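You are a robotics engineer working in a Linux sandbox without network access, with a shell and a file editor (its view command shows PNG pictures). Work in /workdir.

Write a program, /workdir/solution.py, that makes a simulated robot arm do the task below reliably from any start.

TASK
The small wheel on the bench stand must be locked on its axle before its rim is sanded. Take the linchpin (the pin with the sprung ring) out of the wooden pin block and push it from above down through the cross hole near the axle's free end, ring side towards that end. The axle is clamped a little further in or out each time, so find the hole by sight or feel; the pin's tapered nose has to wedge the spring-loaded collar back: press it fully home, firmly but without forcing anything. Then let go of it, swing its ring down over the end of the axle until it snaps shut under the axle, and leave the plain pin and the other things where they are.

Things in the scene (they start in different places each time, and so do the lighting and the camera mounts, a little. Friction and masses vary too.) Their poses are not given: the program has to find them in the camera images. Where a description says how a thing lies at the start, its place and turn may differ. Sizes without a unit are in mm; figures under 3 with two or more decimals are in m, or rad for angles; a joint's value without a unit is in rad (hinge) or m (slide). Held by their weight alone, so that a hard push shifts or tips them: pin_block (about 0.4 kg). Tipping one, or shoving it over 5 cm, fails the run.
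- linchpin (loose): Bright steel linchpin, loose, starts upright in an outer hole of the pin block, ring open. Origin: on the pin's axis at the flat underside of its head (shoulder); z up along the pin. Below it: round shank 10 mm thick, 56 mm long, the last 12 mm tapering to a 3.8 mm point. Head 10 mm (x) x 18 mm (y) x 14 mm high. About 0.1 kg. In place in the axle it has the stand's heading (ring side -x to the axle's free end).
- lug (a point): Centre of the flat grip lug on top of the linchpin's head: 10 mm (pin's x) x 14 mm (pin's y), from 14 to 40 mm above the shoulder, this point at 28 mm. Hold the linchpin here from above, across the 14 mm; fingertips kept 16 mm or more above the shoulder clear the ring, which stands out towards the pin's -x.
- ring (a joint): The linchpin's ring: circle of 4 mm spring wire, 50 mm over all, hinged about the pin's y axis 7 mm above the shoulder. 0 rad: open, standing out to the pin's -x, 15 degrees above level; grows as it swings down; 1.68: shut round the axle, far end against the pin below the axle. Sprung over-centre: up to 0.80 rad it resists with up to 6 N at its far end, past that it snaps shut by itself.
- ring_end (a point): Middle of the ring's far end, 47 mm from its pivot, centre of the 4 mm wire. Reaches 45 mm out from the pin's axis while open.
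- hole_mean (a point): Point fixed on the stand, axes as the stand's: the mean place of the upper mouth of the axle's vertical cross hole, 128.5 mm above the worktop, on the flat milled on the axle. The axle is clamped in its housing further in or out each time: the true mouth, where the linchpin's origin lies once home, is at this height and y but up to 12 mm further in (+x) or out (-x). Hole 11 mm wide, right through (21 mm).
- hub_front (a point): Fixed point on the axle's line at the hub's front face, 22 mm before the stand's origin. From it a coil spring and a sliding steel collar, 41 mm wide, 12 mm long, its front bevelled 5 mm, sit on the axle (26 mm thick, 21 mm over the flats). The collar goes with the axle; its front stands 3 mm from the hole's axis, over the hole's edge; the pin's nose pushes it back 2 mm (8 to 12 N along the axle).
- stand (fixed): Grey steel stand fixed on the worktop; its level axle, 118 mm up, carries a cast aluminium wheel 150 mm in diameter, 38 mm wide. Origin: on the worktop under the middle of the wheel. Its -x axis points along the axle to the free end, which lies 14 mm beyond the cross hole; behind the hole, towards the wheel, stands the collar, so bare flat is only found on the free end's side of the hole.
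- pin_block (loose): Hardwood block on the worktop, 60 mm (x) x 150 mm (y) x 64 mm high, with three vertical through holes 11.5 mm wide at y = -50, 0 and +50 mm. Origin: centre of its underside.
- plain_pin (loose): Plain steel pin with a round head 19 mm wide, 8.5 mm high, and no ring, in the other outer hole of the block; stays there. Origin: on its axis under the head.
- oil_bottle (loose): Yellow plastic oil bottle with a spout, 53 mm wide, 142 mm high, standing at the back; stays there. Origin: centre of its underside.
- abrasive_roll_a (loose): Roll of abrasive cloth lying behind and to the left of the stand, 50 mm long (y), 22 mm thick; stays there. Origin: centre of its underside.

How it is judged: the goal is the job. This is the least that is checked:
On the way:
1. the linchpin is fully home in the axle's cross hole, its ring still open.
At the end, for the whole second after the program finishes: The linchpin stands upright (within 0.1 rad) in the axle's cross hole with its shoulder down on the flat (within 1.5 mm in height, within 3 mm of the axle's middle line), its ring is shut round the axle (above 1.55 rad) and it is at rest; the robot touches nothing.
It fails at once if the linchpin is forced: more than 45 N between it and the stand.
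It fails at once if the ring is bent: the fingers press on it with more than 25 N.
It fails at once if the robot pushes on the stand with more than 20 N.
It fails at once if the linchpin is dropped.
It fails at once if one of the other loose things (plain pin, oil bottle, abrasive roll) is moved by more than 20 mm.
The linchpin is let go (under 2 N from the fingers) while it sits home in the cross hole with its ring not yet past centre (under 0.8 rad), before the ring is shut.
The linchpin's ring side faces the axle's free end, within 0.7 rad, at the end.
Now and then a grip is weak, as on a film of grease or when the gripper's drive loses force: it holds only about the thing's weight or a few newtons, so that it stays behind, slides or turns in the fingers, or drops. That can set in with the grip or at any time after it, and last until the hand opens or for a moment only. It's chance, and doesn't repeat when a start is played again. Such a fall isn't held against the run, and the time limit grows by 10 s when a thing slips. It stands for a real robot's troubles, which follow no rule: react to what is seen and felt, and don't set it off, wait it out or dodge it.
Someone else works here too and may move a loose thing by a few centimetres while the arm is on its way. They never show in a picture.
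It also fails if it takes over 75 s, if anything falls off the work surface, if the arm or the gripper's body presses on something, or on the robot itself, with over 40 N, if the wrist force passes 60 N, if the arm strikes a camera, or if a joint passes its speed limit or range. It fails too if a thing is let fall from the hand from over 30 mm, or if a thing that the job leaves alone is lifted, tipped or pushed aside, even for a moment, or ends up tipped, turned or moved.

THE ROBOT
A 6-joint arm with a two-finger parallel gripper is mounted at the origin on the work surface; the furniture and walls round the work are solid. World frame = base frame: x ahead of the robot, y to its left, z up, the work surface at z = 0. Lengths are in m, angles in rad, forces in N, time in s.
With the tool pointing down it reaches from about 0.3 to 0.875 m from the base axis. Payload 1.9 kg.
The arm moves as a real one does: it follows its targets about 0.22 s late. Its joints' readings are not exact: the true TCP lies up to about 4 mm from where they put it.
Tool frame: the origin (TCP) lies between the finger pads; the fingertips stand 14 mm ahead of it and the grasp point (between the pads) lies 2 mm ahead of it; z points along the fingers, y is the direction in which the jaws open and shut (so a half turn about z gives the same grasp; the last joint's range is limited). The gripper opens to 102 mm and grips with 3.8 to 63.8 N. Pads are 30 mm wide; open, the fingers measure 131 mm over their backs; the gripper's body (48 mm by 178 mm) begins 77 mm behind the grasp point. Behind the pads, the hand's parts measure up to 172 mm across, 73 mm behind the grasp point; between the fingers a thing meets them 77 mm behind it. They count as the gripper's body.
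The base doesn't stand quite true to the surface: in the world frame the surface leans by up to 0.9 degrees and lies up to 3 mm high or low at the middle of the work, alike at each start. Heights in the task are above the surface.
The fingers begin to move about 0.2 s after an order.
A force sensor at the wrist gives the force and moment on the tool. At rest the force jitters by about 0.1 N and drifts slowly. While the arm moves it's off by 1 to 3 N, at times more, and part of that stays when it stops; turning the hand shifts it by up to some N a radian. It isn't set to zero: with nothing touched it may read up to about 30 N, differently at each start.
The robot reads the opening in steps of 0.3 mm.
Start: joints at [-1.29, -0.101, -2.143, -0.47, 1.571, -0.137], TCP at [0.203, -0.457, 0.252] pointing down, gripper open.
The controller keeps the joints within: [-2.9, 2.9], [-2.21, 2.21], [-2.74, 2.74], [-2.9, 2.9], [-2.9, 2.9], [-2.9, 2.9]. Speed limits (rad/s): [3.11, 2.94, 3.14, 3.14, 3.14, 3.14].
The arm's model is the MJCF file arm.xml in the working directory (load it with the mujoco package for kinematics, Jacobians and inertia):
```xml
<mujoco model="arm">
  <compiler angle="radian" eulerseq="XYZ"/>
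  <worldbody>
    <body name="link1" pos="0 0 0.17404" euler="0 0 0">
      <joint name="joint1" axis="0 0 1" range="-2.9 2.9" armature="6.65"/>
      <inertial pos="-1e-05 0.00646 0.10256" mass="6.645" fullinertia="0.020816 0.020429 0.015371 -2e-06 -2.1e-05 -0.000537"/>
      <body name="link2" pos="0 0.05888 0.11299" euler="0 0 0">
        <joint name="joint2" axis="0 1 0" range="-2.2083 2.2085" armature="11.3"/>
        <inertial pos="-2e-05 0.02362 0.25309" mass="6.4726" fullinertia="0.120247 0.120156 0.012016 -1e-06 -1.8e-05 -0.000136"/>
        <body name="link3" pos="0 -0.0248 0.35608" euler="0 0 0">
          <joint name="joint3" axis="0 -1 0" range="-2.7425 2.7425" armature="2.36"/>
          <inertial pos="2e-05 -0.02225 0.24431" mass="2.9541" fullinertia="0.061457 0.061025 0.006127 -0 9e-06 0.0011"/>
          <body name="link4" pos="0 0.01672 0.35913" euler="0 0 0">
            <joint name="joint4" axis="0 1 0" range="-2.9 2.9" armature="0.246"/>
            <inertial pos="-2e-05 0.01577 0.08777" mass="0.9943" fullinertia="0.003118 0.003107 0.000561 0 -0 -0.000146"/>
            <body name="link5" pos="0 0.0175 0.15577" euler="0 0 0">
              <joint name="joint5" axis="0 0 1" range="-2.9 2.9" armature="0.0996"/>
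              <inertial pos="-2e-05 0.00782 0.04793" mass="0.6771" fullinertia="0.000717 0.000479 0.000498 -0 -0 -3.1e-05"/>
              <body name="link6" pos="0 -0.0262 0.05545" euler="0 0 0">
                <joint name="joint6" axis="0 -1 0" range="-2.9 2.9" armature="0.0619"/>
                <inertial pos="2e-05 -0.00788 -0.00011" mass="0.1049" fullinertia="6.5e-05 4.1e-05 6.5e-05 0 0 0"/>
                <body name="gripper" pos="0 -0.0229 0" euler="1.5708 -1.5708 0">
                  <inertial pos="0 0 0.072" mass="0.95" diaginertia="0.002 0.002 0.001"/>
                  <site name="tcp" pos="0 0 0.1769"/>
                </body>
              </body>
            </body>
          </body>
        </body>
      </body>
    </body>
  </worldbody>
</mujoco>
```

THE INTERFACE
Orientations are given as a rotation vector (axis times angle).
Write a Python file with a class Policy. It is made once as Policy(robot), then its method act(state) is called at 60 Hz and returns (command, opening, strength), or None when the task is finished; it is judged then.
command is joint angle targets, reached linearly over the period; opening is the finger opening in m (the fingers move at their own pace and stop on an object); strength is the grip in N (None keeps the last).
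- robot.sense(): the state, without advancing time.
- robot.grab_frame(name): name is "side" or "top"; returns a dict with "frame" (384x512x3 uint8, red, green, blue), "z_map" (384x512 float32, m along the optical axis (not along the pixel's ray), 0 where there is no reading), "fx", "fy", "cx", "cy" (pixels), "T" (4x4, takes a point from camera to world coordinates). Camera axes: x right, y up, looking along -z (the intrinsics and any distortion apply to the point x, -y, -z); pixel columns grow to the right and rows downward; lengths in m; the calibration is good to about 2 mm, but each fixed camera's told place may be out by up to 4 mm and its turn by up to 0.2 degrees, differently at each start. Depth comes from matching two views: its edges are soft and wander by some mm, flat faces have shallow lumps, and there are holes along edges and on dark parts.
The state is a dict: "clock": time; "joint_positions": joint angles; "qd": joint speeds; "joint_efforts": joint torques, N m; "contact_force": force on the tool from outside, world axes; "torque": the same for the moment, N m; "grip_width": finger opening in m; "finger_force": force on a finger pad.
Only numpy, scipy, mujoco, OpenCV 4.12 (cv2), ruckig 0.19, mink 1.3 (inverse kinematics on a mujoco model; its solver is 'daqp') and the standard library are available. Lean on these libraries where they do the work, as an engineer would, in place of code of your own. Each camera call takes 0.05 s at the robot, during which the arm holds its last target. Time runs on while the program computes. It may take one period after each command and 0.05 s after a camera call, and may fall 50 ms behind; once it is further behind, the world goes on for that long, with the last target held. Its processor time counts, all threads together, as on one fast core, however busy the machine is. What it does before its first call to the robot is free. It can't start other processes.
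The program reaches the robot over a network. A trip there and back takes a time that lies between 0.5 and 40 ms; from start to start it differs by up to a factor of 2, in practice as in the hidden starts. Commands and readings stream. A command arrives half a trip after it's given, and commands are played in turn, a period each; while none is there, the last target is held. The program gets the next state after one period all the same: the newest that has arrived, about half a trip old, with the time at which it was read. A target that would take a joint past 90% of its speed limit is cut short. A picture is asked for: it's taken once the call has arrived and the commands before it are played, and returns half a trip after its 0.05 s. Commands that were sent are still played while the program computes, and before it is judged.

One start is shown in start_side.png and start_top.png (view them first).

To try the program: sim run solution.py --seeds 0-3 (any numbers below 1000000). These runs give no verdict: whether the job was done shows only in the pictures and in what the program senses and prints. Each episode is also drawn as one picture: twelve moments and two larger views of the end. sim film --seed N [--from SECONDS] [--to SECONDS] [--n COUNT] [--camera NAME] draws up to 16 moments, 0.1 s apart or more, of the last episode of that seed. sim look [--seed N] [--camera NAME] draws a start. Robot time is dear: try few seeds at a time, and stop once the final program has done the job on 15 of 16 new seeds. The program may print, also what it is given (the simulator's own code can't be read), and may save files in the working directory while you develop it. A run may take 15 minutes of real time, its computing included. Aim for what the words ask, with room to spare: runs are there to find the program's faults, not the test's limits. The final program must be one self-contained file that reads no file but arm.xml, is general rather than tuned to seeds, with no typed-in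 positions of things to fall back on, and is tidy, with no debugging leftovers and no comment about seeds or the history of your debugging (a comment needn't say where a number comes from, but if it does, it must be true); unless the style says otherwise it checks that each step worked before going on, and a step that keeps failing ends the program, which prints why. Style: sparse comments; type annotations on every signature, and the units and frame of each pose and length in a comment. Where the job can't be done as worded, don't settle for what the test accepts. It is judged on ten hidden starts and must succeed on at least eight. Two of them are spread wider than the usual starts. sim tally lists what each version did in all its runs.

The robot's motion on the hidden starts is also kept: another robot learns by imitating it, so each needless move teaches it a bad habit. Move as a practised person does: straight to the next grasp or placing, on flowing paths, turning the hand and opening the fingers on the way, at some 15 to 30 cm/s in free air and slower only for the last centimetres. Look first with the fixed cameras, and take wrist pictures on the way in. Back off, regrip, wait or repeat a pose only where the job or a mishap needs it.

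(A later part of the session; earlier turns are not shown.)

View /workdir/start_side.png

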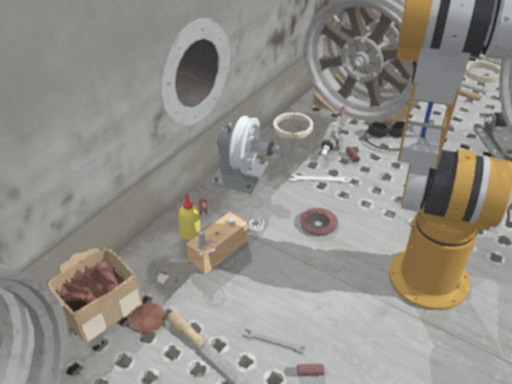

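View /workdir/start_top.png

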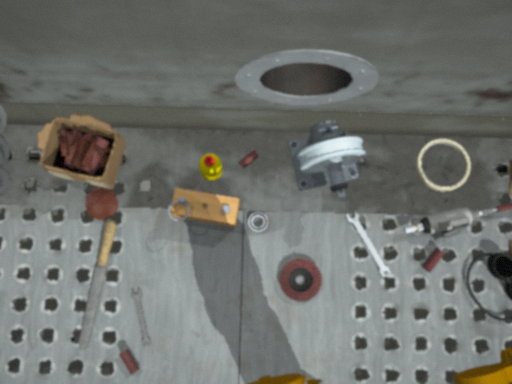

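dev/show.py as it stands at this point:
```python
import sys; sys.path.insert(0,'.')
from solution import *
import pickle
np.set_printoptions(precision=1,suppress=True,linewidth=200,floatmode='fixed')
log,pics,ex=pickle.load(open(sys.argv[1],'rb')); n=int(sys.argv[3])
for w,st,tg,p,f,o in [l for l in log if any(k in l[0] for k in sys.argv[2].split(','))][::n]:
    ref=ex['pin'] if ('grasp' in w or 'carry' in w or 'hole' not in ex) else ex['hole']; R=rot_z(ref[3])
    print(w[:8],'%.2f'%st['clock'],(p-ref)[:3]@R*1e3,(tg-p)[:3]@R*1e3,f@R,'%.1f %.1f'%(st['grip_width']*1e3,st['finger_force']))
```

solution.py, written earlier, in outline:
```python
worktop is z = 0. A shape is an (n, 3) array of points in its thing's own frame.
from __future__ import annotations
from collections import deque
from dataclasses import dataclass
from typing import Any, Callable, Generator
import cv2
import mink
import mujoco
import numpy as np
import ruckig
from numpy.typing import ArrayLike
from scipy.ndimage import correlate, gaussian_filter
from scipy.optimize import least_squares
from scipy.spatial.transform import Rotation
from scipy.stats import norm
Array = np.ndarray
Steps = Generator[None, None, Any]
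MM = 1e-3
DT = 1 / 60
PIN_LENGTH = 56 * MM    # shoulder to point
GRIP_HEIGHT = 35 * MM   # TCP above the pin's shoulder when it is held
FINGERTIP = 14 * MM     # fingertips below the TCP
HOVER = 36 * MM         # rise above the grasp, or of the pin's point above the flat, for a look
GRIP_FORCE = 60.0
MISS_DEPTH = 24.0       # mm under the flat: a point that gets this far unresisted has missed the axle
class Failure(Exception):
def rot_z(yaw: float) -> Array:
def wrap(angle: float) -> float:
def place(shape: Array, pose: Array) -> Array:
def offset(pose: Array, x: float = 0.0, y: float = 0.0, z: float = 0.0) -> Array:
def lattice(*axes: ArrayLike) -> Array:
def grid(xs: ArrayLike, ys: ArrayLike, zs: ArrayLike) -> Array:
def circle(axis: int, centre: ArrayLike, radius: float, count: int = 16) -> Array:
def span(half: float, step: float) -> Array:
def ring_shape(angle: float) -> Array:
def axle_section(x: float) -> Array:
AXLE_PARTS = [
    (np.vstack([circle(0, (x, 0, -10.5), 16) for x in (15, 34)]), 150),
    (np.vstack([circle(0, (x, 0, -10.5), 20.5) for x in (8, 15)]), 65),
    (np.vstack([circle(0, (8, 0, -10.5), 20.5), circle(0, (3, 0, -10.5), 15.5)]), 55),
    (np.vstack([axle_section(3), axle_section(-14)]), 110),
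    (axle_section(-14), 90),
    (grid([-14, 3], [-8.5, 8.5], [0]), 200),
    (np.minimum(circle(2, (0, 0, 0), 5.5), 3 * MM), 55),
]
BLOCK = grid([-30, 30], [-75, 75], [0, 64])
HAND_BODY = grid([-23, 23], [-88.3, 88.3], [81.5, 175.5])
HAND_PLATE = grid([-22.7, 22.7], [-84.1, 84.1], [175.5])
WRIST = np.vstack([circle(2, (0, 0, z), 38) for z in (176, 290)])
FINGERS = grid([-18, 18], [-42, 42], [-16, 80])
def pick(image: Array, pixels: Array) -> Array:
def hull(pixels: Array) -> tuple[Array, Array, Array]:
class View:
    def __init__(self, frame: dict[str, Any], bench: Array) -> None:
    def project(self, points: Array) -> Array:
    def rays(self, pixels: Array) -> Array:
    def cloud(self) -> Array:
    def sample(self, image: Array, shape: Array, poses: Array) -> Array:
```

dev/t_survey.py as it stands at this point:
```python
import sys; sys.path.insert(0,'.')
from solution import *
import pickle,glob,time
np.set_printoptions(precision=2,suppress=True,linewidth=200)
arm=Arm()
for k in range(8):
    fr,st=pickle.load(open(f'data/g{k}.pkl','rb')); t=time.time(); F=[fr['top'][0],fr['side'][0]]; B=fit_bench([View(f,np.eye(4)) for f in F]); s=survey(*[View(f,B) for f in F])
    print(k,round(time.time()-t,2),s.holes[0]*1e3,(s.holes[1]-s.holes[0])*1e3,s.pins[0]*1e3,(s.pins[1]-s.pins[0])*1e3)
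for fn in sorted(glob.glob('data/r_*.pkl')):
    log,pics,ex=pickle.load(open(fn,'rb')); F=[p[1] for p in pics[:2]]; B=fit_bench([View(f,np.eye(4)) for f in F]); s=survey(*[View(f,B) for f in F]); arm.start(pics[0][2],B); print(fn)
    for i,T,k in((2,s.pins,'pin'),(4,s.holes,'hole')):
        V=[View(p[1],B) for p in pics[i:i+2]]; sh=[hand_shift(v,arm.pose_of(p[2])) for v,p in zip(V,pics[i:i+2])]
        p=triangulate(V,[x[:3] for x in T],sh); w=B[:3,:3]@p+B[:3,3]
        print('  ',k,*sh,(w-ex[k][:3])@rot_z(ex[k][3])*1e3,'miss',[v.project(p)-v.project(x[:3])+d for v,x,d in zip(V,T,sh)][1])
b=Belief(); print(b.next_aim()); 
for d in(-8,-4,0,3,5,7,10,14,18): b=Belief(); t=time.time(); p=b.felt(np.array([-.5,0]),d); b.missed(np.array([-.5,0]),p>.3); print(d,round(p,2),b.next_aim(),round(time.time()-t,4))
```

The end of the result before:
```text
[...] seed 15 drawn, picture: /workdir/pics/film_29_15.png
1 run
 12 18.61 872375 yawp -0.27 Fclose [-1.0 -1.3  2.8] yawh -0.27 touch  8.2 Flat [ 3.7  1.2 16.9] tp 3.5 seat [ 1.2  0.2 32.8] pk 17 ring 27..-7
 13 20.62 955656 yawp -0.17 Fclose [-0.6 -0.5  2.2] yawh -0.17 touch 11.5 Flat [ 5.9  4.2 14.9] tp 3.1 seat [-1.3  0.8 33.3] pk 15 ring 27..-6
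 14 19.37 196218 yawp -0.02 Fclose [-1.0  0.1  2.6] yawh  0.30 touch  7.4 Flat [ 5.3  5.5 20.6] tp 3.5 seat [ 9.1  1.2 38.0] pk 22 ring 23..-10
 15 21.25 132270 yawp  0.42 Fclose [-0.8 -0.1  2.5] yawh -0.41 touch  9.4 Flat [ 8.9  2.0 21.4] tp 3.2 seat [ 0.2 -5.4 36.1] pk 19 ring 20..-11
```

```bash
cd /workdir; python dev/show.py data/r_955656.pkl insert,release,shut 5 | sed -n '48,125p'; echo; python dev/show.py data/r_872375.pkl insert,release,shut 6 | sed -n '20,95p';
```

```bash
cd /workdir; python dev/show.py data/r_132270.pkl insert,release 6 | tail -n +8; python - <<'E'
import cv2,numpy as np
out=[]
for s in('26_12','27_13','28_14','29_15'):
    im=cv2.imread(f'pics/film_{s}.png'); out.append(cv2.resize(im[760:920,850:1010],(480,480),interpolation=cv2.INTER_CUBIC))
cv2.imwrite('pics/t.png',np.hstack(out))
E
```

View /workdir/pics/t.png

```text
insert_p 11.68 [-0.7  1.2 50.5] [ -2.5   0.8 -12.0] [-2.0  0.7 10.6] 13.6 59.7
insert_p 11.76 [-1.1  0.8 46.7] [ -2.1   1.2 -11.0] [ 0.4 -0.5  6.3] 14.1 3.8
insert_p 11.84 [-1.0  0.8 43.4] [-2.1  1.2 -8.2] [-1.9 -0.7 11.1] 14.1 6.3
insert_p 11.93 [-1.1  0.8 40.6] [-2.1  1.2 -5.8] [-1.6 -0.9 10.4] 14.1 6.3
insert_p 12.01 [-1.1  0.8 38.8] [-2.1  1.2 -4.4] [-1.7 -1.1 10.2] 14.1 6.3
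insert_p 12.09 [-1.2  0.8 37.8] [-2.2  1.1 -3.8] [-2.2 -1.3 10.4] 14.1 6.3
insert_p 12.18 [-1.2  0.8 37.2] [-2.2  1.1 -3.6] [-2.3 -1.0 10.7] 14.1 6.4
insert_p 12.26 [-1.2  0.8 36.7] [-2.3  1.1 -3.6] [-2.4 -0.9 10.8] 14.1 6.4
insert_p 12.34 [-1.2  0.8 36.2] [-2.3  1.1 -3.5] [-2.4 -0.9 11.0] 14.1 6.3
insert_p 12.43 [-1.3  0.8 35.8] [-2.4  1.1 -3.5] [-2.2 -0.8 10.9] 14.1 6.3
insert_p 12.51 [-1.3  0.8 35.5] [-2.4  1.1 -3.6] [-1.8 -1.0 11.1] 14.1 6.3
insert_p 12.59 [-1.3  0.8 35.1] [-2.4  1.1 -3.6] [-1.7 -1.0 10.9] 14.1 6.3
insert_p 12.68 [-1.3  0.8 34.7] [-2.5  1.1 -3.7] [-1.5 -1.1 11.0] 14.1 6.3
insert_p 12.76 [-1.4  0.8 34.3] [-2.5  1.1 -3.7] [-1.6 -1.0 11.0] 14.1 6.3
insert_p 12.84 [-1.4  0.8 34.0] [-2.5  1.1 -3.7] [-1.3 -1.1 11.1] 14.1 6.3
insert_p 12.93 [-1.4  0.8 33.6] [-2.6  1.0 -3.2] [-2.1 -1.2 12.6] 14.1 6.6
insert_p 13.01 [-1.3  0.8 33.4] [-2.6  1.0 -2.9] [-3.2 -0.9 14.3] 14.1 7.1
insert_p 13.09 [-1.3  0.8 33.3] [-2.7  1.0 -2.9] [-3.4 -1.1 14.8] 14.1 7.2
release_ 13.18 [-1.3  0.8 33.3] [-2.6  1.0 -2.8] [-3.4 -1.0 14.7] 14.1 7.2
release_ 13.26 [-1.3  0.7 33.3] [-1.1  0.5 -1.2] [-2.9 -1.1 14.1] 13.6 64.0
release_ 13.34 [-1.3  0.7 33.3] [0.0 0.0 0.0] [-3.0 -1.1 14.3] 13.6 64.0
release_ 13.43 [-1.2  0.7 33.3] [-0.0  0.0 -0.0] [-3.7 -1.2 12.2] 13.6 63.9
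shut_rin 13.51 [-1.8  0.9 32.7] [ 0.6 -0.1  0.8] [-0.6  0.2  1.8] 21.0 2.9
shut_rin 13.59 [-1.7  1.0 32.8] [ 0.5 -0.2  3.4] [-0.2  0.6  1.8] 23.6 0.5
shut_rin 13.68 [-1.8  1.0 32.7] [-0.2 -0.2  8.0] [0.2 0.4 1.5] 23.8 0.5
shut_rin 13.76 [-2.2  1.0 33.8] [-5.1 -0.3  9.2] [0.3 0.6 0.9] 24.1 0.0
shut_rin 13.84 [-2.8  0.9 36.9] [-15.0  -0.4   6.1] [ 0.4 -0.0  0.3] 24.1 0.0
shut_rin 13.93 [-5.1  0.7 40.9] [-24.1  -0.5   2.1] [0.2 0.3 1.5] 24.1 0.0
shut_rin 14.01 [-12.3   0.5  42.4] [-24.6  -0.5   0.6] [0.1 0.3 1.3] 24.1 0.0
shut_rin 14.09 [-21.7   0.4  42.9] [-17.3  -0.4  -0.7] [-1.1  0.5  1.2] 23.6 0.0
shut_rin 14.18 [-29.5   0.2  43.6] [-9.5 -0.2 -4.9] [-0.9  0.6  0.6] 10.8 0.0
shut_rin 14.26 [-34.2   0.1  43.3] [-4.8 -0.1 -9.6] [ 0.3 -0.3 -0.6] 6.9 0.0
shut_rin 14.34 [-36.1   0.1  41.3] [ -2.9  -0.1 -12.6] [ 0.5 -0.2  0.2] 6.1 1.2
shut_rin 14.43 [-37.0   0.0  37.7] [ -2.0  -0.0 -14.0] [-0.7  0.1  3.7] 6.1 2.0
shut_rin 14.51 [-38.0   0.0  32.5] [ -1.0  -0.0 -13.8] [-1.5 -0.2  3.9] 6.1 2.3
shut_rin 14.59 [-38.4  -0.0  27.3] [ -0.6   0.0 -13.6] [0.1 0.1 3.9] 6.1 2.4
shut_rin 14.68 [-38.3  -0.0  22.6] [ -0.7   0.0 -13.9] [ 1.4 -0.2  4.3] 5.9 2.4
shut_rin 14.76 [-38.0  -0.0  18.1] [ -1.0   0.0 -14.4] [3.2 0.6 5.2] 5.9 2.5
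shut_rin 14.84 [-37.9  -0.0  13.3] [ -1.1   0.0 -14.6] [3.8 0.6 4.7] 5.9 2.3
shut_rin 14.93 [-38.5  -0.0   7.8] [ -0.5   0.0 -14.1] [3.3 0.8 2.4] 5.9 1.1
shut_rin 15.01 [-40.1  -0.0   1.4] [  1.1   0.0 -11.9] [ 0.8 -0.1 -0.9] 5.9 0.0
shut_rin 15.09 [-40.2  -0.0  -3.6] [ 1.2  0.0 -8.3] [ 0.1 -0.8 -0.2] 5.9 0.0
shut_rin 15.18 [-39.9  -0.1  -7.7] [ 0.9  0.1 -4.3] [ 0.3  0.2 -0.1] 5.9 0.0
shut_rin 15.26 [-39.8  -0.1 -10.4] [ 0.8  0.1 -1.4] [ 0.5  0.2 -0.3] 5.9 0.0
shut_rin 15.34 [-39.5  -0.1 -11.4] [0.5 0.1 2.5] [ 0.4 -0.2 -0.2] 5.9 0.0
shut_rin 15.43 [-39.3  -0.1 -11.3] [ 0.3  0.1 10.6] [ 0.6 -0.1 -0.3] 5.9 0.0
shut_rin 15.51 [-39.8  -0.1 -10.2] [ 0.8  0.1 19.5] [ 0.5  0.1 -0.7] 5.9 0.0
shut_rin 15.59 [-40.5  -0.0  -5.9] [ 1.5  0.0 25.2] [-0.2 -0.3 -1.1] 5.9 0.0
shut_rin 15.68 [-39.6  -0.0   2.6] [ 0.6  0.0 26.7] [ 0.5 -0.7 -0.6] 5.9 0.0
shut_rin 15.76 [-39.0  -0.0  12.3] [-0.0  0.0 26.0] [ 1.0  0.0 -0.4] 5.9 0.0
shut_rin 15.84 [-38.7  -0.0  22.0] [-1.5  0.0 20.5] [ 0.4 -0.4  0.2] 5.9 0.0
shut_rin 15.93 [-38.4  -0.0  31.3] [-4.1  0.0 11.7] [ 0.5  0.1 -0.4] 5.9 0.0
shut_rin 16.01 [-38.9   0.0  38.1] [-4.1 -0.0  4.6] [0.5 0.4 0.3] 5.9 0.0
shut_rin 16.09 [-40.3   0.1  41.4] [-2.7 -0.1 -1.0] [ 0.5 -0.1  0.0] 5.9 0.0
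shut_rin 16.18 [-41.0   0.1  42.5] [-2.0 -0.1 -6.8] [ 0.3 -0.6 -0.4] 5.9 0.0
shut_rin 16.26 [-42.1   0.1  41.0] [ -0.9  -0.1 -10.2] [-0.4 -0.5 -0.8] 5.9 0.0
shut_rin 16.34 [-42.6   0.1  37.9] [ -0.4  -0.1 -12.2] [-0.6 -0.1 -0.8] 5.9 0.0
shut_rin 16.43 [-42.9   0.1  33.5] [ -0.1  -0.1 -12.8] [-0.5  0.0 -0.4] 5.9 0.0
shut_rin 16.51 [-43.2   0.1  28.6] [  0.2  -0.1 -12.9] [-0.6  0.5 -0.5] 5.9 0.0
shut_rin 16.59 [-43.2   0.0  23.7] [  0.2  -0.0 -13.0] [ 0.0 -0.4 -0.3] 5.9 0.0
shut_rin 16.68 [-43.1  -0.0  19.0] [  0.1   0.0 -13.3] [0.0 0.3 0.0] 5.9 0.0
shut_rin 16.76 [-43.1  -0.0  14.3] [  0.1   0.0 -13.5] [ 0.3 -0.4 -0.7] 5.9 0.0
shut_rin 16.84 [-43.0  -0.1   9.4] [ -0.0   0.1 -13.7] [-0.3 -0.0 -0.7] 5.9 0.0
shut_rin 16.93 [-42.9  -0.1   4.5] [ -0.1   0.1 -13.6] [ 0.9 -0.2  0.2] 5.9 0.0
shut_rin 17.01 [-42.9  -0.1  -0.4] [ -0.1   0.1 -11.2] [ 0.1 -0.2 -0.3] 5.9 0.0
shut_rin 17.09 [-43.1  -0.1  -5.3] [ 0.1  0.1 -6.7] [-0.7  0.5 -0.5] 5.9 0.0
shut_rin 17.18 [-43.4  -0.1  -9.1] [ 0.4  0.1 -2.9] [-0.6  0.0 -1.2] 5.9 0.0
shut_rin 17.26 [-43.4  -0.1 -10.9] [ 0.4  0.1 -0.4] [-0.6  0.1 -0.3] 5.9 0.0
shut_rin 17.34 [-43.1  -0.1 -11.2] [0.1 0.1 5.2] [-0.0  0.2 -0.7] 5.9 0.0
shut_rin 17.43 [-43.0  -0.1 -10.8] [-0.0  0.1 14.1] [-0.2 -0.0 -0.5] 5.9 0.0
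shut_rin 17.51 [-44.2  -0.1  -9.0] [ 1.2  0.1 22.3] [-0.4 -0.3 -1.3] 5.9 0.0
shut_rin 17.59 [-44.2  -0.1  -2.8] [ 1.2  0.1 26.1] [-0.0 -0.2 -1.4] 5.9 0.0
shut_rin 17.68 [-43.3  -0.1   6.5] [ 0.3  0.1 26.8] [-0.7  0.1 -0.8] 5.9 0.0
shut_rin 17.76 [-42.9  -0.0  16.2] [ 0.0  0.0 24.5] [ 0.4 -1.0 -0.8] 5.9 0.0
shut_rin 17.84 [-42.6  -0.0  25.9] [ 2.3  0.0 17.0] [-1.7 -0.9 -0.6] 5.9 0.0
shut_rin 17.93 [-41.7  -0.0  34.6] [5.4 0.0 8.4] [-1.1 -0.9 -0.1] 5.9 0.0
shut_rin 18.01 [-39.9  -0.1  40.3] [4.9 0.1 2.5] [-0.6 -0.2  0.2] 5.9 0.0
shut_rin 18.09 [-37.9  -0.1  42.1] [ 2.9  0.1 -1.7] [-0.1 -0.4  0.2] 5.9 0.0

insert_p 9.57 [-0.5  0.0 96.1] [-0.0 -0.0 -3.3] [ 0.1  0.6 -0.3] 14.1 3.8
insert_p 9.68 [-0.5  0.0 94.7] [-0.0 -0.0 -3.3] [-0.1  0.6 -0.2] 14.1 3.8
insert_p 9.78 [-0.5  0.0 93.3] [-0.0 -0.0 -3.3] [-0.2  0.7 -0.4] 14.1 3.8
insert_p 9.88 [-0.5  0.0 91.9] [-0.0 -0.0 -3.3] [-0.5  0.5 -0.1] 14.1 3.8
insert_p 9.97 [-0.5  0.0 90.4] [-0.0 -0.0 -3.3] [-0.4  0.7 -0.3] 14.1 3.8
insert_p 10.07 [-0.5  0.0 89.0] [-0.0 -0.0 -3.3] [-0.1  0.3 -0.2] 14.1 3.8
insert_p 10.18 [-0.5  0.0 87.6] [-0.0 -0.0 -3.3] [-0.2  0.8 -0.5] 14.1 3.8
insert_p 10.28 [-0.5  0.0 86.2] [ 0.0 -0.0 -3.3] [-0.3  0.8 -0.6] 14.1 3.8
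insert_p 10.38 [-0.5  0.0 84.8] [ 0.0 -0.0 -3.3] [-0.8  0.7  0.1] 14.1 3.8
insert_p 10.47 [-0.2  0.1 83.8] [-0.3 -0.1 -3.7] [-0.8  0.7  2.4] 14.1 3.8
insert_p 10.57 [ 0.3  0.2 83.1] [-0.8 -0.2 -4.3] [-0.7  0.5  5.3] 14.1 3.8
insert_p 10.68 [ 0.6  0.3 82.1] [-1.2 -0.2 -4.5] [-0.4  0.3  7.2] 14.1 3.8
insert_p 10.78 [ 0.6  0.3 80.8] [-1.1 -0.2 -4.1] [-0.3 -0.3  6.9] 14.1 3.8
insert_p 10.88 [ 0.6  0.3 79.5] [-1.1 -0.2 -4.0] [-0.3 -0.1  7.0] 14.1 3.8
insert_p 10.97 [ 0.6  0.3 78.4] [-1.1 -0.2 -3.9] [-0.6  0.1  7.1] 14.1 3.8
insert_p 11.07 [ 0.6  0.3 77.4] [-1.1 -0.2 -3.9] [-0.3  0.2  6.9] 14.1 3.8
insert_p 11.18 [ 0.6  0.3 76.3] [-1.1 -0.2 -3.9] [-0.3 -0.2  6.6] 14.1 3.8
insert_p 11.28 [ 0.6  0.3 75.2] [-1.1 -0.2 -4.7] [-0.6 -0.3  6.9] 14.1 3.8
insert_p 11.38 [ 0.7  0.3 74.1] [-1.2 -0.2 -7.6] [-0.8  0.0  6.7] 14.1 3.8
insert_p 11.47 [ 1.2  0.4 72.7] [ -1.8  -0.3 -10.1] [-1.4 -0.6 11.2] 14.1 6.4
insert_p 11.57 [ 1.8  0.5 70.4] [ -2.4  -0.5 -11.8] [-1.3 -0.3 12.0] 14.1 7.4
insert_p 11.68 [ 1.7  0.4 66.5] [ -2.3  -0.4 -11.9] [-0.6  0.0 11.9] 14.1 7.4
insert_p 11.78 [ 1.6  0.4 62.5] [ -2.2  -0.3 -11.9] [-1.6  0.1 11.4] 14.1 7.4
insert_p 11.88 [ 1.5  0.3 58.4] [ -2.2  -0.3 -11.8] [-1.5 -0.4 10.9] 14.1 7.4
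insert_p 11.97 [ 1.4  0.3 54.3] [ -2.1  -0.3 -11.7] [-1.5 -0.1 11.4] 14.1 7.4
insert_p 12.07 [ 1.3  0.3 50.2] [ -2.0  -0.3 -11.5] [-1.4 -0.6 11.4] 14.1 7.4
insert_p 12.18 [ 1.5  0.3 46.4] [-2.2 -0.3 -8.5] [-1.1 -0.5 11.8] 14.1 7.6
insert_p 12.28 [ 1.4  0.3 43.0] [-2.1 -0.3 -5.6] [-1.0 -0.5 12.3] 14.1 7.5
insert_p 12.38 [ 1.3  0.3 41.2] [-2.1 -0.3 -4.3] [-0.6 -0.3 11.8] 14.1 7.5
insert_p 12.47 [ 1.3  0.3 40.2] [-2.1 -0.3 -3.8] [-1.3 -0.3 11.9] 14.1 7.5
insert_p 12.57 [ 1.3  0.3 39.6] [-2.1 -0.3 -3.7] [-1.4 -0.1 12.1] 14.1 7.5
insert_p 12.68 [ 1.3  0.3 39.0] [-2.2 -0.3 -3.6] [-1.7 -0.3 11.7] 14.1 7.5
insert_p 12.78 [ 1.3  0.2 38.5] [-2.2 -0.3 -3.6] [-1.6 -0.2 12.1] 14.1 7.5
insert_p 12.88 [ 1.3  0.2 38.0] [-2.2 -0.3 -3.5] [-1.5 -0.2 12.0] 14.1 7.5
insert_p 12.97 [ 1.2  0.2 37.5] [-2.2 -0.3 -3.6] [-1.4 -0.3 12.1] 14.1 7.5
insert_p 13.07 [ 1.2  0.2 37.0] [-2.2 -0.3 -3.6] [-1.1 -0.1 12.1] 14.1 7.5
insert_p 13.18 [ 1.2  0.2 36.5] [-2.2 -0.3 -3.6] [-1.4 -0.1 12.1] 14.1 7.5
insert_p 13.28 [ 1.2  0.2 36.0] [-2.3 -0.3 -3.6] [-1.2 -0.4 12.2] 14.1 7.5
insert_p 13.38 [ 1.2  0.2 35.5] [-2.3 -0.3 -3.6] [-1.3 -0.0 12.2] 14.1 7.5
insert_p 13.47 [ 1.1  0.2 35.0] [-2.3 -0.3 -3.6] [-1.1 -0.3 12.0] 14.1 7.5
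insert_p 13.57 [ 1.1  0.2 34.6] [-2.3 -0.4 -3.6] [-1.1 -0.6 12.3] 14.1 7.5
insert_p 13.68 [ 1.1  0.2 34.1] [-2.3 -0.4 -3.7] [-1.3 -0.6 12.3] 14.1 7.5
insert_p 13.78 [ 1.1  0.2 33.6] [-2.3 -0.4 -3.7] [-1.0 -0.5 12.3] 14.1 7.5
insert_p 13.88 [ 1.2  0.2 33.2] [-2.4 -0.4 -3.1] [-2.2 -0.6 14.6] 14.1 7.8
insert_p 13.97 [ 1.2  0.2 32.9] [-2.5 -0.4 -2.8] [-3.7 -0.9 16.5] 14.1 8.3
insert_p 14.07 [ 1.3  0.2 32.8] [-2.5 -0.4 -2.8] [-3.5 -1.0 16.5] 14.1 8.3
release_ 14.18 [ 1.0  0.2 32.6] [-1.6 -0.2 -1.7] [ 0.0 -0.6  8.7] 13.6 63.0
release_ 14.28 [ 0.9  0.1 32.3] [0.3 0.1 0.5] [3.5 1.1 7.7] 13.6 63.0
release_ 14.38 [ 1.0  0.1 32.3] [0.3 0.1 0.5] [2.3 0.9 5.1] 13.6 62.9
shut_rin 14.47 [ 0.1 -0.0 31.4] [1.2 0.3 1.8] [-0.2  0.8  1.2] 22.0 0.6
shut_rin 14.57 [ 0.3  0.0 31.7] [0.9 0.2 5.9] [-0.4  0.7  1.5] 23.8 0.3
shut_rin 14.68 [ 0.3  0.0 32.5] [-1.2  0.2  9.9] [-0.4  1.0  0.5] 24.1 0.0
shut_rin 14.78 [ 0.2 -0.0 36.0] [-11.0   0.2   7.0] [-0.2  0.6  0.5] 24.1 0.0
shut_rin 14.88 [-1.4 -0.2 40.8] [-23.8   0.3   2.2] [-0.0  0.6  1.4] 24.1 0.0
shut_rin 14.97 [-9.7 -0.4 42.6] [-26.5   0.4   0.4] [ 0.3 -0.4  0.2] 24.1 0.0
shut_rin 15.07 [-21.3  -0.3  43.2] [-17.6   0.3  -1.0] [-0.6 -0.1  0.0] 23.6 0.0
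shut_rin 15.18 [-30.2   0.0  44.1] [-8.8 -0.0 -6.4] [-2.0  1.0  0.7] 9.5 0.0
shut_rin 15.28 [-35.1   0.2  42.8] [ -3.9  -0.2 -11.1] [0.2 0.3 0.7] 6.4 0.0
shut_rin 15.38 [-36.8   0.2  39.2] [ -2.2  -0.2 -13.5] [-0.2  0.1  3.1] 6.1 1.8
shut_rin 15.47 [-38.1   0.1  33.2] [ -0.9  -0.1 -13.5] [-2.8  0.7  4.8] 6.1 2.4
shut_rin 15.57 [-38.7   0.1  27.0] [ -0.3  -0.1 -13.2] [-2.5  0.4  4.9] 5.9 2.4
shut_rin 15.68 [-38.6   0.1  21.3] [ -0.4  -0.1 -13.6] [-0.8 -0.2  6.1] 5.9 2.3
shut_rin 15.78 [-38.0   0.1  16.1] [ -1.0  -0.1 -14.4] [2.2 0.3 4.7] 5.9 2.4
shut_rin 15.88 [-37.8   0.0  10.4] [ -1.2  -0.0 -14.7] [ 3.6 -0.7  4.4] 5.9 2.1
shut_rin 15.97 [-39.1  -0.2   3.2] [  0.1   0.2 -13.1] [1.7 0.1 1.6] 5.9 0.0
shut_rin 16.07 [-40.1  -0.4  -3.5] [ 1.1  0.4 -8.4] [0.8 0.1 0.5] 5.9 0.0
shut_rin 16.18 [-39.9  -0.3  -8.4] [ 0.9  0.3 -3.6] [ 0.8 -0.1  0.4] 5.9 0.0
shut_rin 16.27 [-39.7  -0.2 -11.0] [ 0.6  0.2 -0.2] [0.7 0.3 0.7] 5.9 0.0
shut_rin 16.38 [-39.3  -0.1 -11.4] [-1.1  0.1  7.2] [1.1 0.3 0.7] 5.9 0.0
shut_rin 16.48 [-39.6  -0.1 -10.3] [-3.8  0.1 22.2] [1.1 0.4 0.1] 5.9 0.0
shut_rin 16.57 [-42.1  -0.4  -5.2] [-4.9  0.4 36.6] [0.7 1.3 0.0] 5.9 0.0
shut_rin 16.68 [-44.5  -0.4   7.5] [-6.1  0.4 43.1] [ 1.1  0.7 -0.2] 5.9 0.0
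shut_rin 16.77 [-46.4  -0.1  25.5] [-6.7  0.1 38.8] [ 0.6 -0.4  0.4] 5.9 0.0
shut_rin 16.88 [-48.4   0.3  44.1] [-5.5 -0.3 24.7] [ 0.4 -0.2  1.7] 5.9 0.0
shut_rin 16.98 [-50.2   0.5  58.7] [-3.8 -0.5 10.3] [0.2 0.3 1.3] 5.9 0.0
shut_rin 17.07 [-51.8   0.4  66.0] [-2.2 -0.4  3.0] [ 0.8 -0.6  1.4] 5.9 0.0
```

```text
insert_p 8.15 [  0.1   1.4 114.8] [ -0.6  -1.3 -15.8] [-1.1  0.7  0.6] 13.3 60.0
insert_p 8.25 [ -0.4   0.7 107.1] [ -0.2  -0.7 -10.5] [-0.3  0.4 -0.1] 13.3 60.0
insert_p 8.35 [ -0.7   0.2 101.1] [ 0.2 -0.2 -5.9] [-1.0  0.3 -0.8] 13.3 60.0
insert_p 8.45 [-0.6  0.1 98.0] [ 0.1 -0.1 -4.2] [-0.4 -0.2 -0.2] 13.3 60.0
insert_p 8.55 [-0.4  0.1 96.3] [-0.1 -0.1 -3.9] [-0.1  0.1 -0.0] 13.3 60.0
insert_p 8.65 [-0.4  0.1 94.8] [-0.1 -0.1 -3.8] [-0.5  0.7  0.1] 13.3 60.0
insert_p 8.75 [-0.4  0.1 93.2] [-0.1 -0.1 -3.7] [-0.1  0.6 -0.0] 13.3 60.0
insert_p 8.85 [-0.4  0.1 91.8] [-0.1 -0.1 -3.6] [-0.5  0.2  0.8] 13.3 60.0
insert_p 8.95 [ 0.2  0.2 91.1] [-0.7 -0.2 -4.3] [-1.2 -0.2  5.3] 13.3 60.0
insert_p 9.05 [ 0.3  0.1 89.9] [-0.8 -0.1 -1.2] [-0.8 -1.0  4.1] 13.3 60.0
insert_p 9.15 [-0.3 -0.4 88.2] [-0.2  0.4  6.4] [-0.8 -2.3  4.2] 13.3 60.1
insert_p 9.25 [-1.0 -0.6 88.2] [ 0.7  0.6 11.3] [ 0.4 -2.1  0.8] 13.3 60.0
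insert_p 9.35 [-1.4 -0.4 91.7] [3.5 0.4 8.2] [ 0.4 -0.6 -1.1] 13.3 60.0
insert_p 9.45 [ 0.1  0.2 97.2] [ 2.9 -0.2  1.4] [-0.7  0.8 -0.3] 13.3 60.0
insert_p 9.55 [ 1.7  0.5 99.3] [ 1.3 -0.5 -2.1] [-0.1  0.4  0.1] 13.3 60.0
insert_p 9.65 [ 2.2  0.3 98.6] [ 0.8 -0.3 -2.8] [-0.7  0.3 -0.1] 13.3 60.0
insert_p 9.75 [ 2.3  0.1 97.0] [ 0.7 -0.1 -2.6] [-0.5  0.1 -0.3] 13.3 60.0
insert_p 9.85 [ 3.1  0.2 96.4] [-0.1 -0.2 -3.5] [-1.2  0.1  1.5] 13.3 60.0
insert_p 9.95 [ 3.2  0.2 95.2] [-0.2 -0.2 -3.6] [-2.2  0.4  2.4] 13.3 60.0
insert_p 10.05 [ 3.1  0.2 93.7] [-0.2 -0.2 -3.5] [-2.3  0.6  3.2] 13.3 60.0
insert_p 10.15 [ 3.0  0.1 92.2] [-0.2 -0.1 -3.4] [-3.5 -0.0  4.3] 13.3 60.0
insert_p 10.25 [ 3.4  0.2 91.4] [-0.7 -0.2 -2.5] [-4.5 -0.3  9.0] 13.3 60.0
insert_p 10.35 [ 3.8  0.3 91.0] [-1.1 -0.3  3.0] [-5.3 -0.6 12.0] 13.3 60.0
insert_p 10.45 [ 3.5  0.2 91.0] [-0.8 -0.2  7.9] [-4.9 -0.3 10.2] 13.3 60.0
insert_p 10.55 [ 1.9 -0.2 91.8] [0.8 0.2 8.1] [-2.5  0.6 -0.1] 13.3 60.0
insert_p 10.65 [ 2.2 -0.1 95.5] [2.5 0.1 4.5] [-1.4  0.6 -0.7] 13.3 60.0
insert_p 10.75 [ 3.3  0.0 98.8] [ 7.1 -0.0  1.2] [-0.3  0.6 -0.1] 13.3 60.0
insert_p 10.85 [  5.7   0.0 100.4] [ 7.3 -0.0 -1.3] [-0.4  0.4  0.2] 13.3 60.0
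insert_p 10.95 [  9.0   0.0 100.1] [ 3.9 -0.0 -2.5] [-3.2  0.4  3.0] 13.3 60.0
insert_p 11.05 [11.6  0.1 99.4] [ 1.4 -0.1 -0.8] [-5.6  0.7  9.9] 13.3 60.0
insert_p 11.15 [12.9  0.2 99.1] [ 0.1 -0.2  5.0] [-5.5  0.1 11.7] 13.3 60.0
insert_p 11.25 [12.8  0.1 99.4] [ 0.1 -0.1  7.8] [-4.7  0.6  6.2] 13.3 60.0
insert_p 11.35 [ 12.2  -0.1 101.4] [0.5 0.1 6.9] [-1.7  0.1 -0.2] 13.3 60.0
insert_p 11.45 [ 13.2  -0.0 105.6] [-3.7 -1.5  2.7] [0.5 0.2 0.0] 13.3 60.0
insert_p 11.55 [ 12.7  -0.3 107.7] [-8.5 -3.7  0.6] [-0.0  0.8  0.1] 13.3 60.0
insert_p 11.65 [ 10.1  -1.5 108.3] [-8.0 -3.5 -1.0] [-0.0  0.6  0.2] 13.3 60.0
insert_p 11.75 [  6.1  -3.3 108.4] [-4.1 -1.7 -2.4] [-0.0 -0.2 -0.0] 13.3 60.0
insert_p 11.85 [  3.6  -4.4 107.8] [-1.6 -0.6 -3.3] [-0.1  0.3  0.2] 13.3 60.0
insert_p 11.95 [  2.5  -4.8 106.5] [-0.5 -0.2 -3.3] [-0.4  0.1 -0.3] 13.3 60.0
insert_p 12.05 [  2.3  -4.9 105.3] [-0.3 -0.1 -3.6] [-0.5  0.1  0.1] 13.3 60.0
insert_p 12.15 [  2.1  -5.0 103.7] [-0.1 -0.0 -3.4] [-0.3 -0.0 -0.2] 13.3 60.0
insert_p 12.25 [  2.0  -5.0 102.2] [-0.0  0.0 -3.2] [-0.1  0.0  0.3] 13.3 60.0
insert_p 12.35 [  2.0  -5.0 100.7] [ 0.0  0.0 -3.2] [-0.6  0.1  0.3] 13.3 60.0
insert_p 12.45 [ 2.0 -5.0 99.4] [-0.0  0.0 -3.2] [-0.3  0.6  0.2] 13.3 60.0
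insert_p 12.55 [ 2.0 -5.0 98.0] [-0.0  0.0 -3.2] [ 0.0  0.1 -0.0] 13.3 60.0
insert_p 12.65 [ 2.0 -5.0 96.6] [-0.0  0.0 -3.3] [-0.2  0.2 -0.0] 13.3 60.0
insert_p 12.75 [ 2.0 -5.0 95.2] [-0.0  0.0 -3.3] [ 0.2  0.5 -0.1] 13.3 60.0
insert_p 12.85 [ 2.0 -5.0 93.8] [-0.0  0.0 -3.3] [ 0.0  0.4 -0.4] 13.3 60.0
insert_p 12.95 [ 2.0 -5.0 92.4] [-0.0  0.0 -3.3] [ 0.1  0.3 -0.2] 13.3 60.0
insert_p 13.05 [ 2.0 -5.0 91.0] [-0.0  0.0 -3.3] [-0.1  0.4  0.1] 13.3 60.0
insert_p 13.15 [ 2.0 -5.0 89.6] [-0.0  0.0 -3.3] [-0.3  0.3  0.4] 13.3 60.0
insert_p 13.25 [ 2.0 -5.0 88.2] [-0.0 -0.0 -3.3] [-0.3  0.2  0.9] 13.3 60.0
insert_p 13.35 [ 2.0 -5.0 86.9] [-0.0 -0.0 -3.3] [-1.1 -0.3  1.4] 13.3 60.0
insert_p 13.45 [ 2.0 -5.0 85.5] [-0.1 -0.1 -3.4] [-2.0  0.1  2.4] 13.3 60.0
insert_p 13.55 [ 1.8 -5.0 83.9] [ 0.0 -0.0 -3.2] [-2.6  0.2  0.8] 13.3 60.0
insert_p 13.65 [ 1.9 -5.0 82.5] [-0.1 -0.1 -3.2] [-2.8 -0.0  2.8] 13.3 60.0
insert_p 13.75 [ 2.3 -4.9 81.7] [-0.6 -0.2 -3.8] [-3.4 -0.3  5.4] 13.3 60.0
insert_p 13.85 [ 2.6 -4.8 81.0] [-1.2 -0.3 -4.1] [-3.9 -0.8  9.5] 13.3 60.0
insert_p 13.95 [ 2.9 -4.8 80.3] [-1.7 -0.5 -4.2] [-5.0 -0.8 11.5] 13.3 60.0
insert_p 14.05 [ 2.8 -4.8 79.2] [-1.7 -0.5 -3.9] [-4.5 -0.8 10.1] 13.3 60.0
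insert_p 14.15 [ 2.6 -4.8 78.2] [-1.7 -0.5 -3.8] [-3.8 -0.6 10.1] 13.3 60.0
insert_p 14.25 [ 2.5 -4.9 77.4] [-1.8 -0.6 -3.9] [-3.4 -1.2 10.7] 13.3 60.0
insert_p 14.35 [ 2.3 -4.9 76.6] [-1.8 -0.6 -4.0] [-3.2 -0.8 10.7] 13.3 60.0
insert_p 14.45 [ 2.2 -5.0 75.7] [-1.8 -0.6 -4.0] [-3.3 -0.3 10.8] 13.3 60.0
insert_p 14.55 [ 2.1 -5.1 74.9] [-1.8 -0.6 -4.0] [-3.2 -0.5 11.1] 13.3 60.0
insert_p 14.65 [ 2.0 -5.1 74.1] [-1.9 -0.6 -4.9] [-3.0 -0.2 10.6] 13.3 60.0
insert_p 14.75 [ 2.0 -5.1 73.2] [-1.9 -0.6 -7.9] [-3.1 -0.7 11.0] 13.3 60.0
insert_p 14.85 [ 1.9 -5.2 71.4] [ -2.0  -0.6 -10.1] [-3.1 -0.3 11.1] 13.3 60.0
insert_p 14.95 [ 1.7 -5.2 68.3] [ -1.9  -0.6 -11.0] [-3.0 -0.6 10.6] 13.3 60.0
insert_p 15.05 [ 1.5 -5.3 64.5] [ -1.8  -0.6 -11.2] [-3.4 -0.1 10.8] 13.3 60.0
insert_p 15.15 [ 1.3 -5.3 60.5] [ -1.7  -0.5 -11.2] [-3.3  0.3 10.5] 13.3 60.0
insert_p 15.25 [ 1.1 -5.4 56.5] [ -1.7  -0.5 -11.1] [-3.9  0.1 10.4] 13.3 60.0
insert_p 15.35 [ 1.1 -5.4 52.6] [ -1.8  -0.5 -11.3] [-3.5 -0.2 11.2] 13.3 60.0
insert_p 15.45 [ 0.9 -5.4 48.5] [ -1.8  -0.5 -11.0] [-3.5  0.0 11.6] 13.3 60.0
insert_p 15.55 [ 0.7 -5.5 44.5] [-1.8 -0.5 -7.8] [-4.3  0.1 10.7] 13.3 60.0
insert_p 15.65 [ 0.5 -5.5 41.2] [-1.8 -0.5 -5.0] [-4.5  0.6 12.0] 13.3 60.0
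insert_p 15.75 [ 1.1 -5.3 40.3] [-2.4 -0.6 -3.6] [-7.8 -1.2 16.5] 13.3 60.0
insert_p 15.85 [-0.1 -5.5 38.3] [-1.2 -0.5 -1.6] [-0.6  2.0  6.6] 13.3 60.0
insert_p 15.95 [-0.1 -5.5 38.2] [-1.2 -0.5 -1.7] [-1.5  0.9  7.3] 13.3 60.0
insert_p 16.05 [-0.0 -5.5 38.2] [-1.3 -0.4 -2.2] [-1.8  1.0  7.3] 13.3 60.0
insert_p 16.15 [ 0.0 -5.5 38.1] [-1.5 -0.4 -2.6] [-3.1  0.7  9.1] 13.3 60.0
insert_p 16.25 [ 0.1 -5.4 37.8] [-1.7 -0.4 -2.8] [-4.0  0.6 10.2] 13.3 60.0
insert_p 16.35 [ 0.0 -5.5 37.4] [-1.8 -0.4 -2.9] [-3.5  0.8 10.1] 13.3 60.0
insert_p 16.45 [-0.0 -5.5 37.0] [-1.9 -0.4 -3.0] [-3.3  0.8  9.7] 13.3 60.0
insert_p 16.55 [-0.1 -5.5 36.5] [-2.0 -0.3 -3.0] [-3.2  0.6  9.9] 13.3 60.0
insert_p 16.65 [-0.0 -5.5 36.2] [-2.1 -0.3 -3.2] [-3.3  0.9 11.2] 13.3 60.0
insert_p 16.75 [ 0.2 -5.4 36.1] [-2.4 -0.4 -2.7] [-6.3  0.2 15.9] 13.3 60.0
insert_p 16.85 [ 0.2 -5.4 36.1] [-2.4 -0.4 -2.6] [-6.6  0.1 17.4] 13.3 60.0
release_ 16.95 [ 0.2 -5.4 36.1] [-2.4 -0.4 -2.6] [-6.6  0.0 17.4] 13.3 60.0
release_ 17.05 [ 0.2 -5.4 36.1] [-0.4 -0.1 -0.5] [-6.6  0.1 17.4] 13.3 60.0
release_ 17.15 [ 0.2 -5.4 36.1] [-0.0 -0.0 -0.0] [-6.6 -0.0 16.7] 13.3 60.0
```

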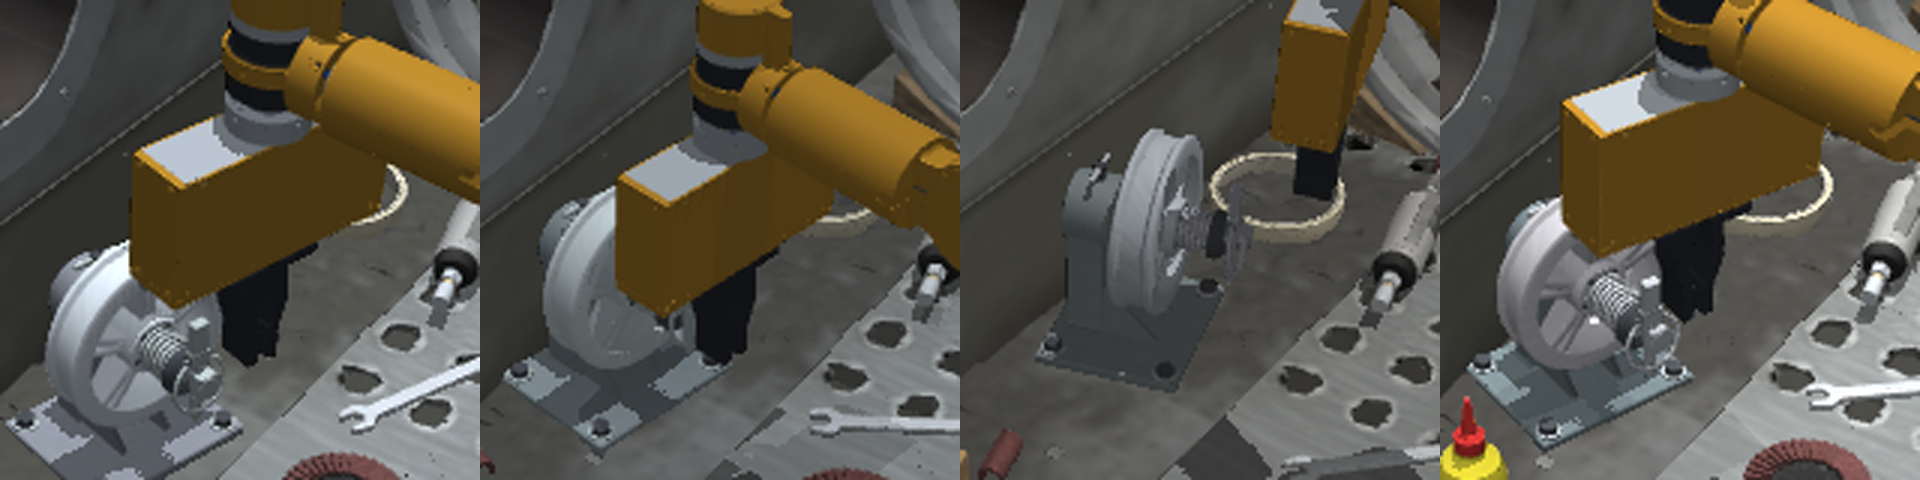

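```bash
cd /workdir; cat > dev/zerr.py <<'E'
import sys; sys.path.insert(0,'.')
from solution import *
import pickle,glob
np.set_printoptions(precision=2,suppress=True,linewidth=220,floatmode='fixed')
arm=Arm(); tiles=[]
for fn in sorted(glob.glob('data/r_*.pkl')):
    log,pics,ex=pickle.load(open(fn,'rb')); F=[p[1] for p in pics[:2]]; B=fit_bench([View(f,np.eye(4)) for f in F]); s=survey(*[View(f,B) for f in F]); arm.start(pics[0][2],B)
    on=[arm.pose_of(l[1])[2]-.014 for l in log if 'shut' in l[0] and l[1]['finger_force']>.5 and l[1]['grip_width']<.011]
    if not on: continue
    true=on[0]-.0205; P=pics[-4:-2]
    V=[View(p[1],B) for p in P]; H=[arm.pose_of(p[2]) for p in P]; sh=[hand_shift(v,h) for v,h in zip(V,H)]
    p=triangulate(V,[x[:3] for x in s.holes],sh)
    print(fn[-12:],'yaw %.2f'%s.holes[0][3],'true %.1f'%((true-.1285)*1e3),'err %.1f'%((p[2]-true)*1e3),*sh,'miss',[v.project(p)-v.project(x[:3])+d for v,x,d in zip(V,s.holes,sh)][1], 'B %.1f'%((B[2,:]@[.5,-.05,0,1])*1e3))
    v=V[1];h=H[1]; u,w=(v.project(h[:3]+[0,0,.08])).astype(int); r=40;S=5; w=max(w,r)
    im=cv2.resize(P[1][1]['frame'][w-r:w+r,u-r:u+r,::-1],None,fx=S,fy=S,interpolation=cv2.INTER_CUBIC)
    for shp in(HAND_BODY,HAND_PLATE,grid([-15,15],[7],[-14,10])):
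        q=((v.project(place(shp,h))+sh[1]-[u-r,w-r]+.5)*S).astype(np.int32); cv2.polylines(im,[cv2.convexHull(q)],True,(255,255,0))
    cv2.putText(im,'%.1f'%((p[2]-true)*1e3),(5,390),0,.8,(0,0,255),2); tiles.append(im)
tiles+=[tiles[0]*0]*(15-len(tiles)); cv2.imwrite('pics/t.png',np.vstack([np.hstack(tiles[i:i+5]) for i in(0,5,10)]))
E
python dev/zerr.py
```

View /workdir/pics/t.png

```text
r_1.0053.pkl yaw -0.10 true -8.2 err -1.8 [ 1.00 -1.25] [-0.62 -1.00] miss [0.05 0.01] B 5.6
r_1.1260.pkl yaw 0.23 true -6.2 err 3.3 [-0.25 -3.25] [-2.25  2.62] miss [-0.04 -0.01] B 1.6
r_1.1417.pkl yaw -0.30 true -1.4 err 1.3 [ 0.25 -2.62] [-3.12  0.88] miss [0.65 0.10] B -2.0
r_1.1760.pkl yaw -0.35 true -2.8 err -1.2 [0.25 1.62] [-3.12 -2.38] miss [-0.14 -0.03] B -0.8
r_1.1888.pkl yaw -0.16 true -10.1 err -2.6 [-0.12 -0.12] [ 0.00 -1.00] miss [0.31 0.05] B 6.0
r_1.2091.pkl yaw -0.34 true -7.3 err -1.2 [-0.38  1.88] [-0.38  0.50] miss [0.37 0.07] B 2.9
r_1.2224.pkl yaw 0.35 true -6.0 err -0.3 [-1.75  0.62] [ 0.62 -1.38] miss [-0.22 -0.03] B 2.6
r_1.2617.pkl yaw 0.25 true -6.3 err -1.1 [ 0.75 -0.62] [ 1.25 -3.12] miss [-0.01 -0.00] B 2.6
r_1.3240.pkl yaw -0.21 true -7.4 err -1.3 [-0.12 -1.38] [-1.00 -0.88] miss [-0.01 -0.00] B 3.5
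r_1.3347.pkl yaw -0.42 true -8.2 err 1.4 [ 1.00 -2.25] [-0.38  2.12] miss [0.09 0.01] B 3.7
r_132270.pkl yaw -0.41 true -0.5 err -0.9 [-1.12 -1.12] [0.38 0.62] miss [0.71 0.13] B -2.5
r_196218.pkl yaw 0.30 true -11.9 err -3.2 [-2.25 -0.38] [-1.25 -0.38] miss [0.49 0.10] B 7.0
r_872375.pkl yaw -0.27 true -3.3 err -6.7 [-1.12 -0.75] [-1.50 -0.50] miss [0.05 0.01] B 4.8
r_955656.pkl yaw -0.17 true 0.9 err -6.9 [-0.12 -1.38] [ 1.00 -0.50] miss [0.26 0.04] B 0.1
```

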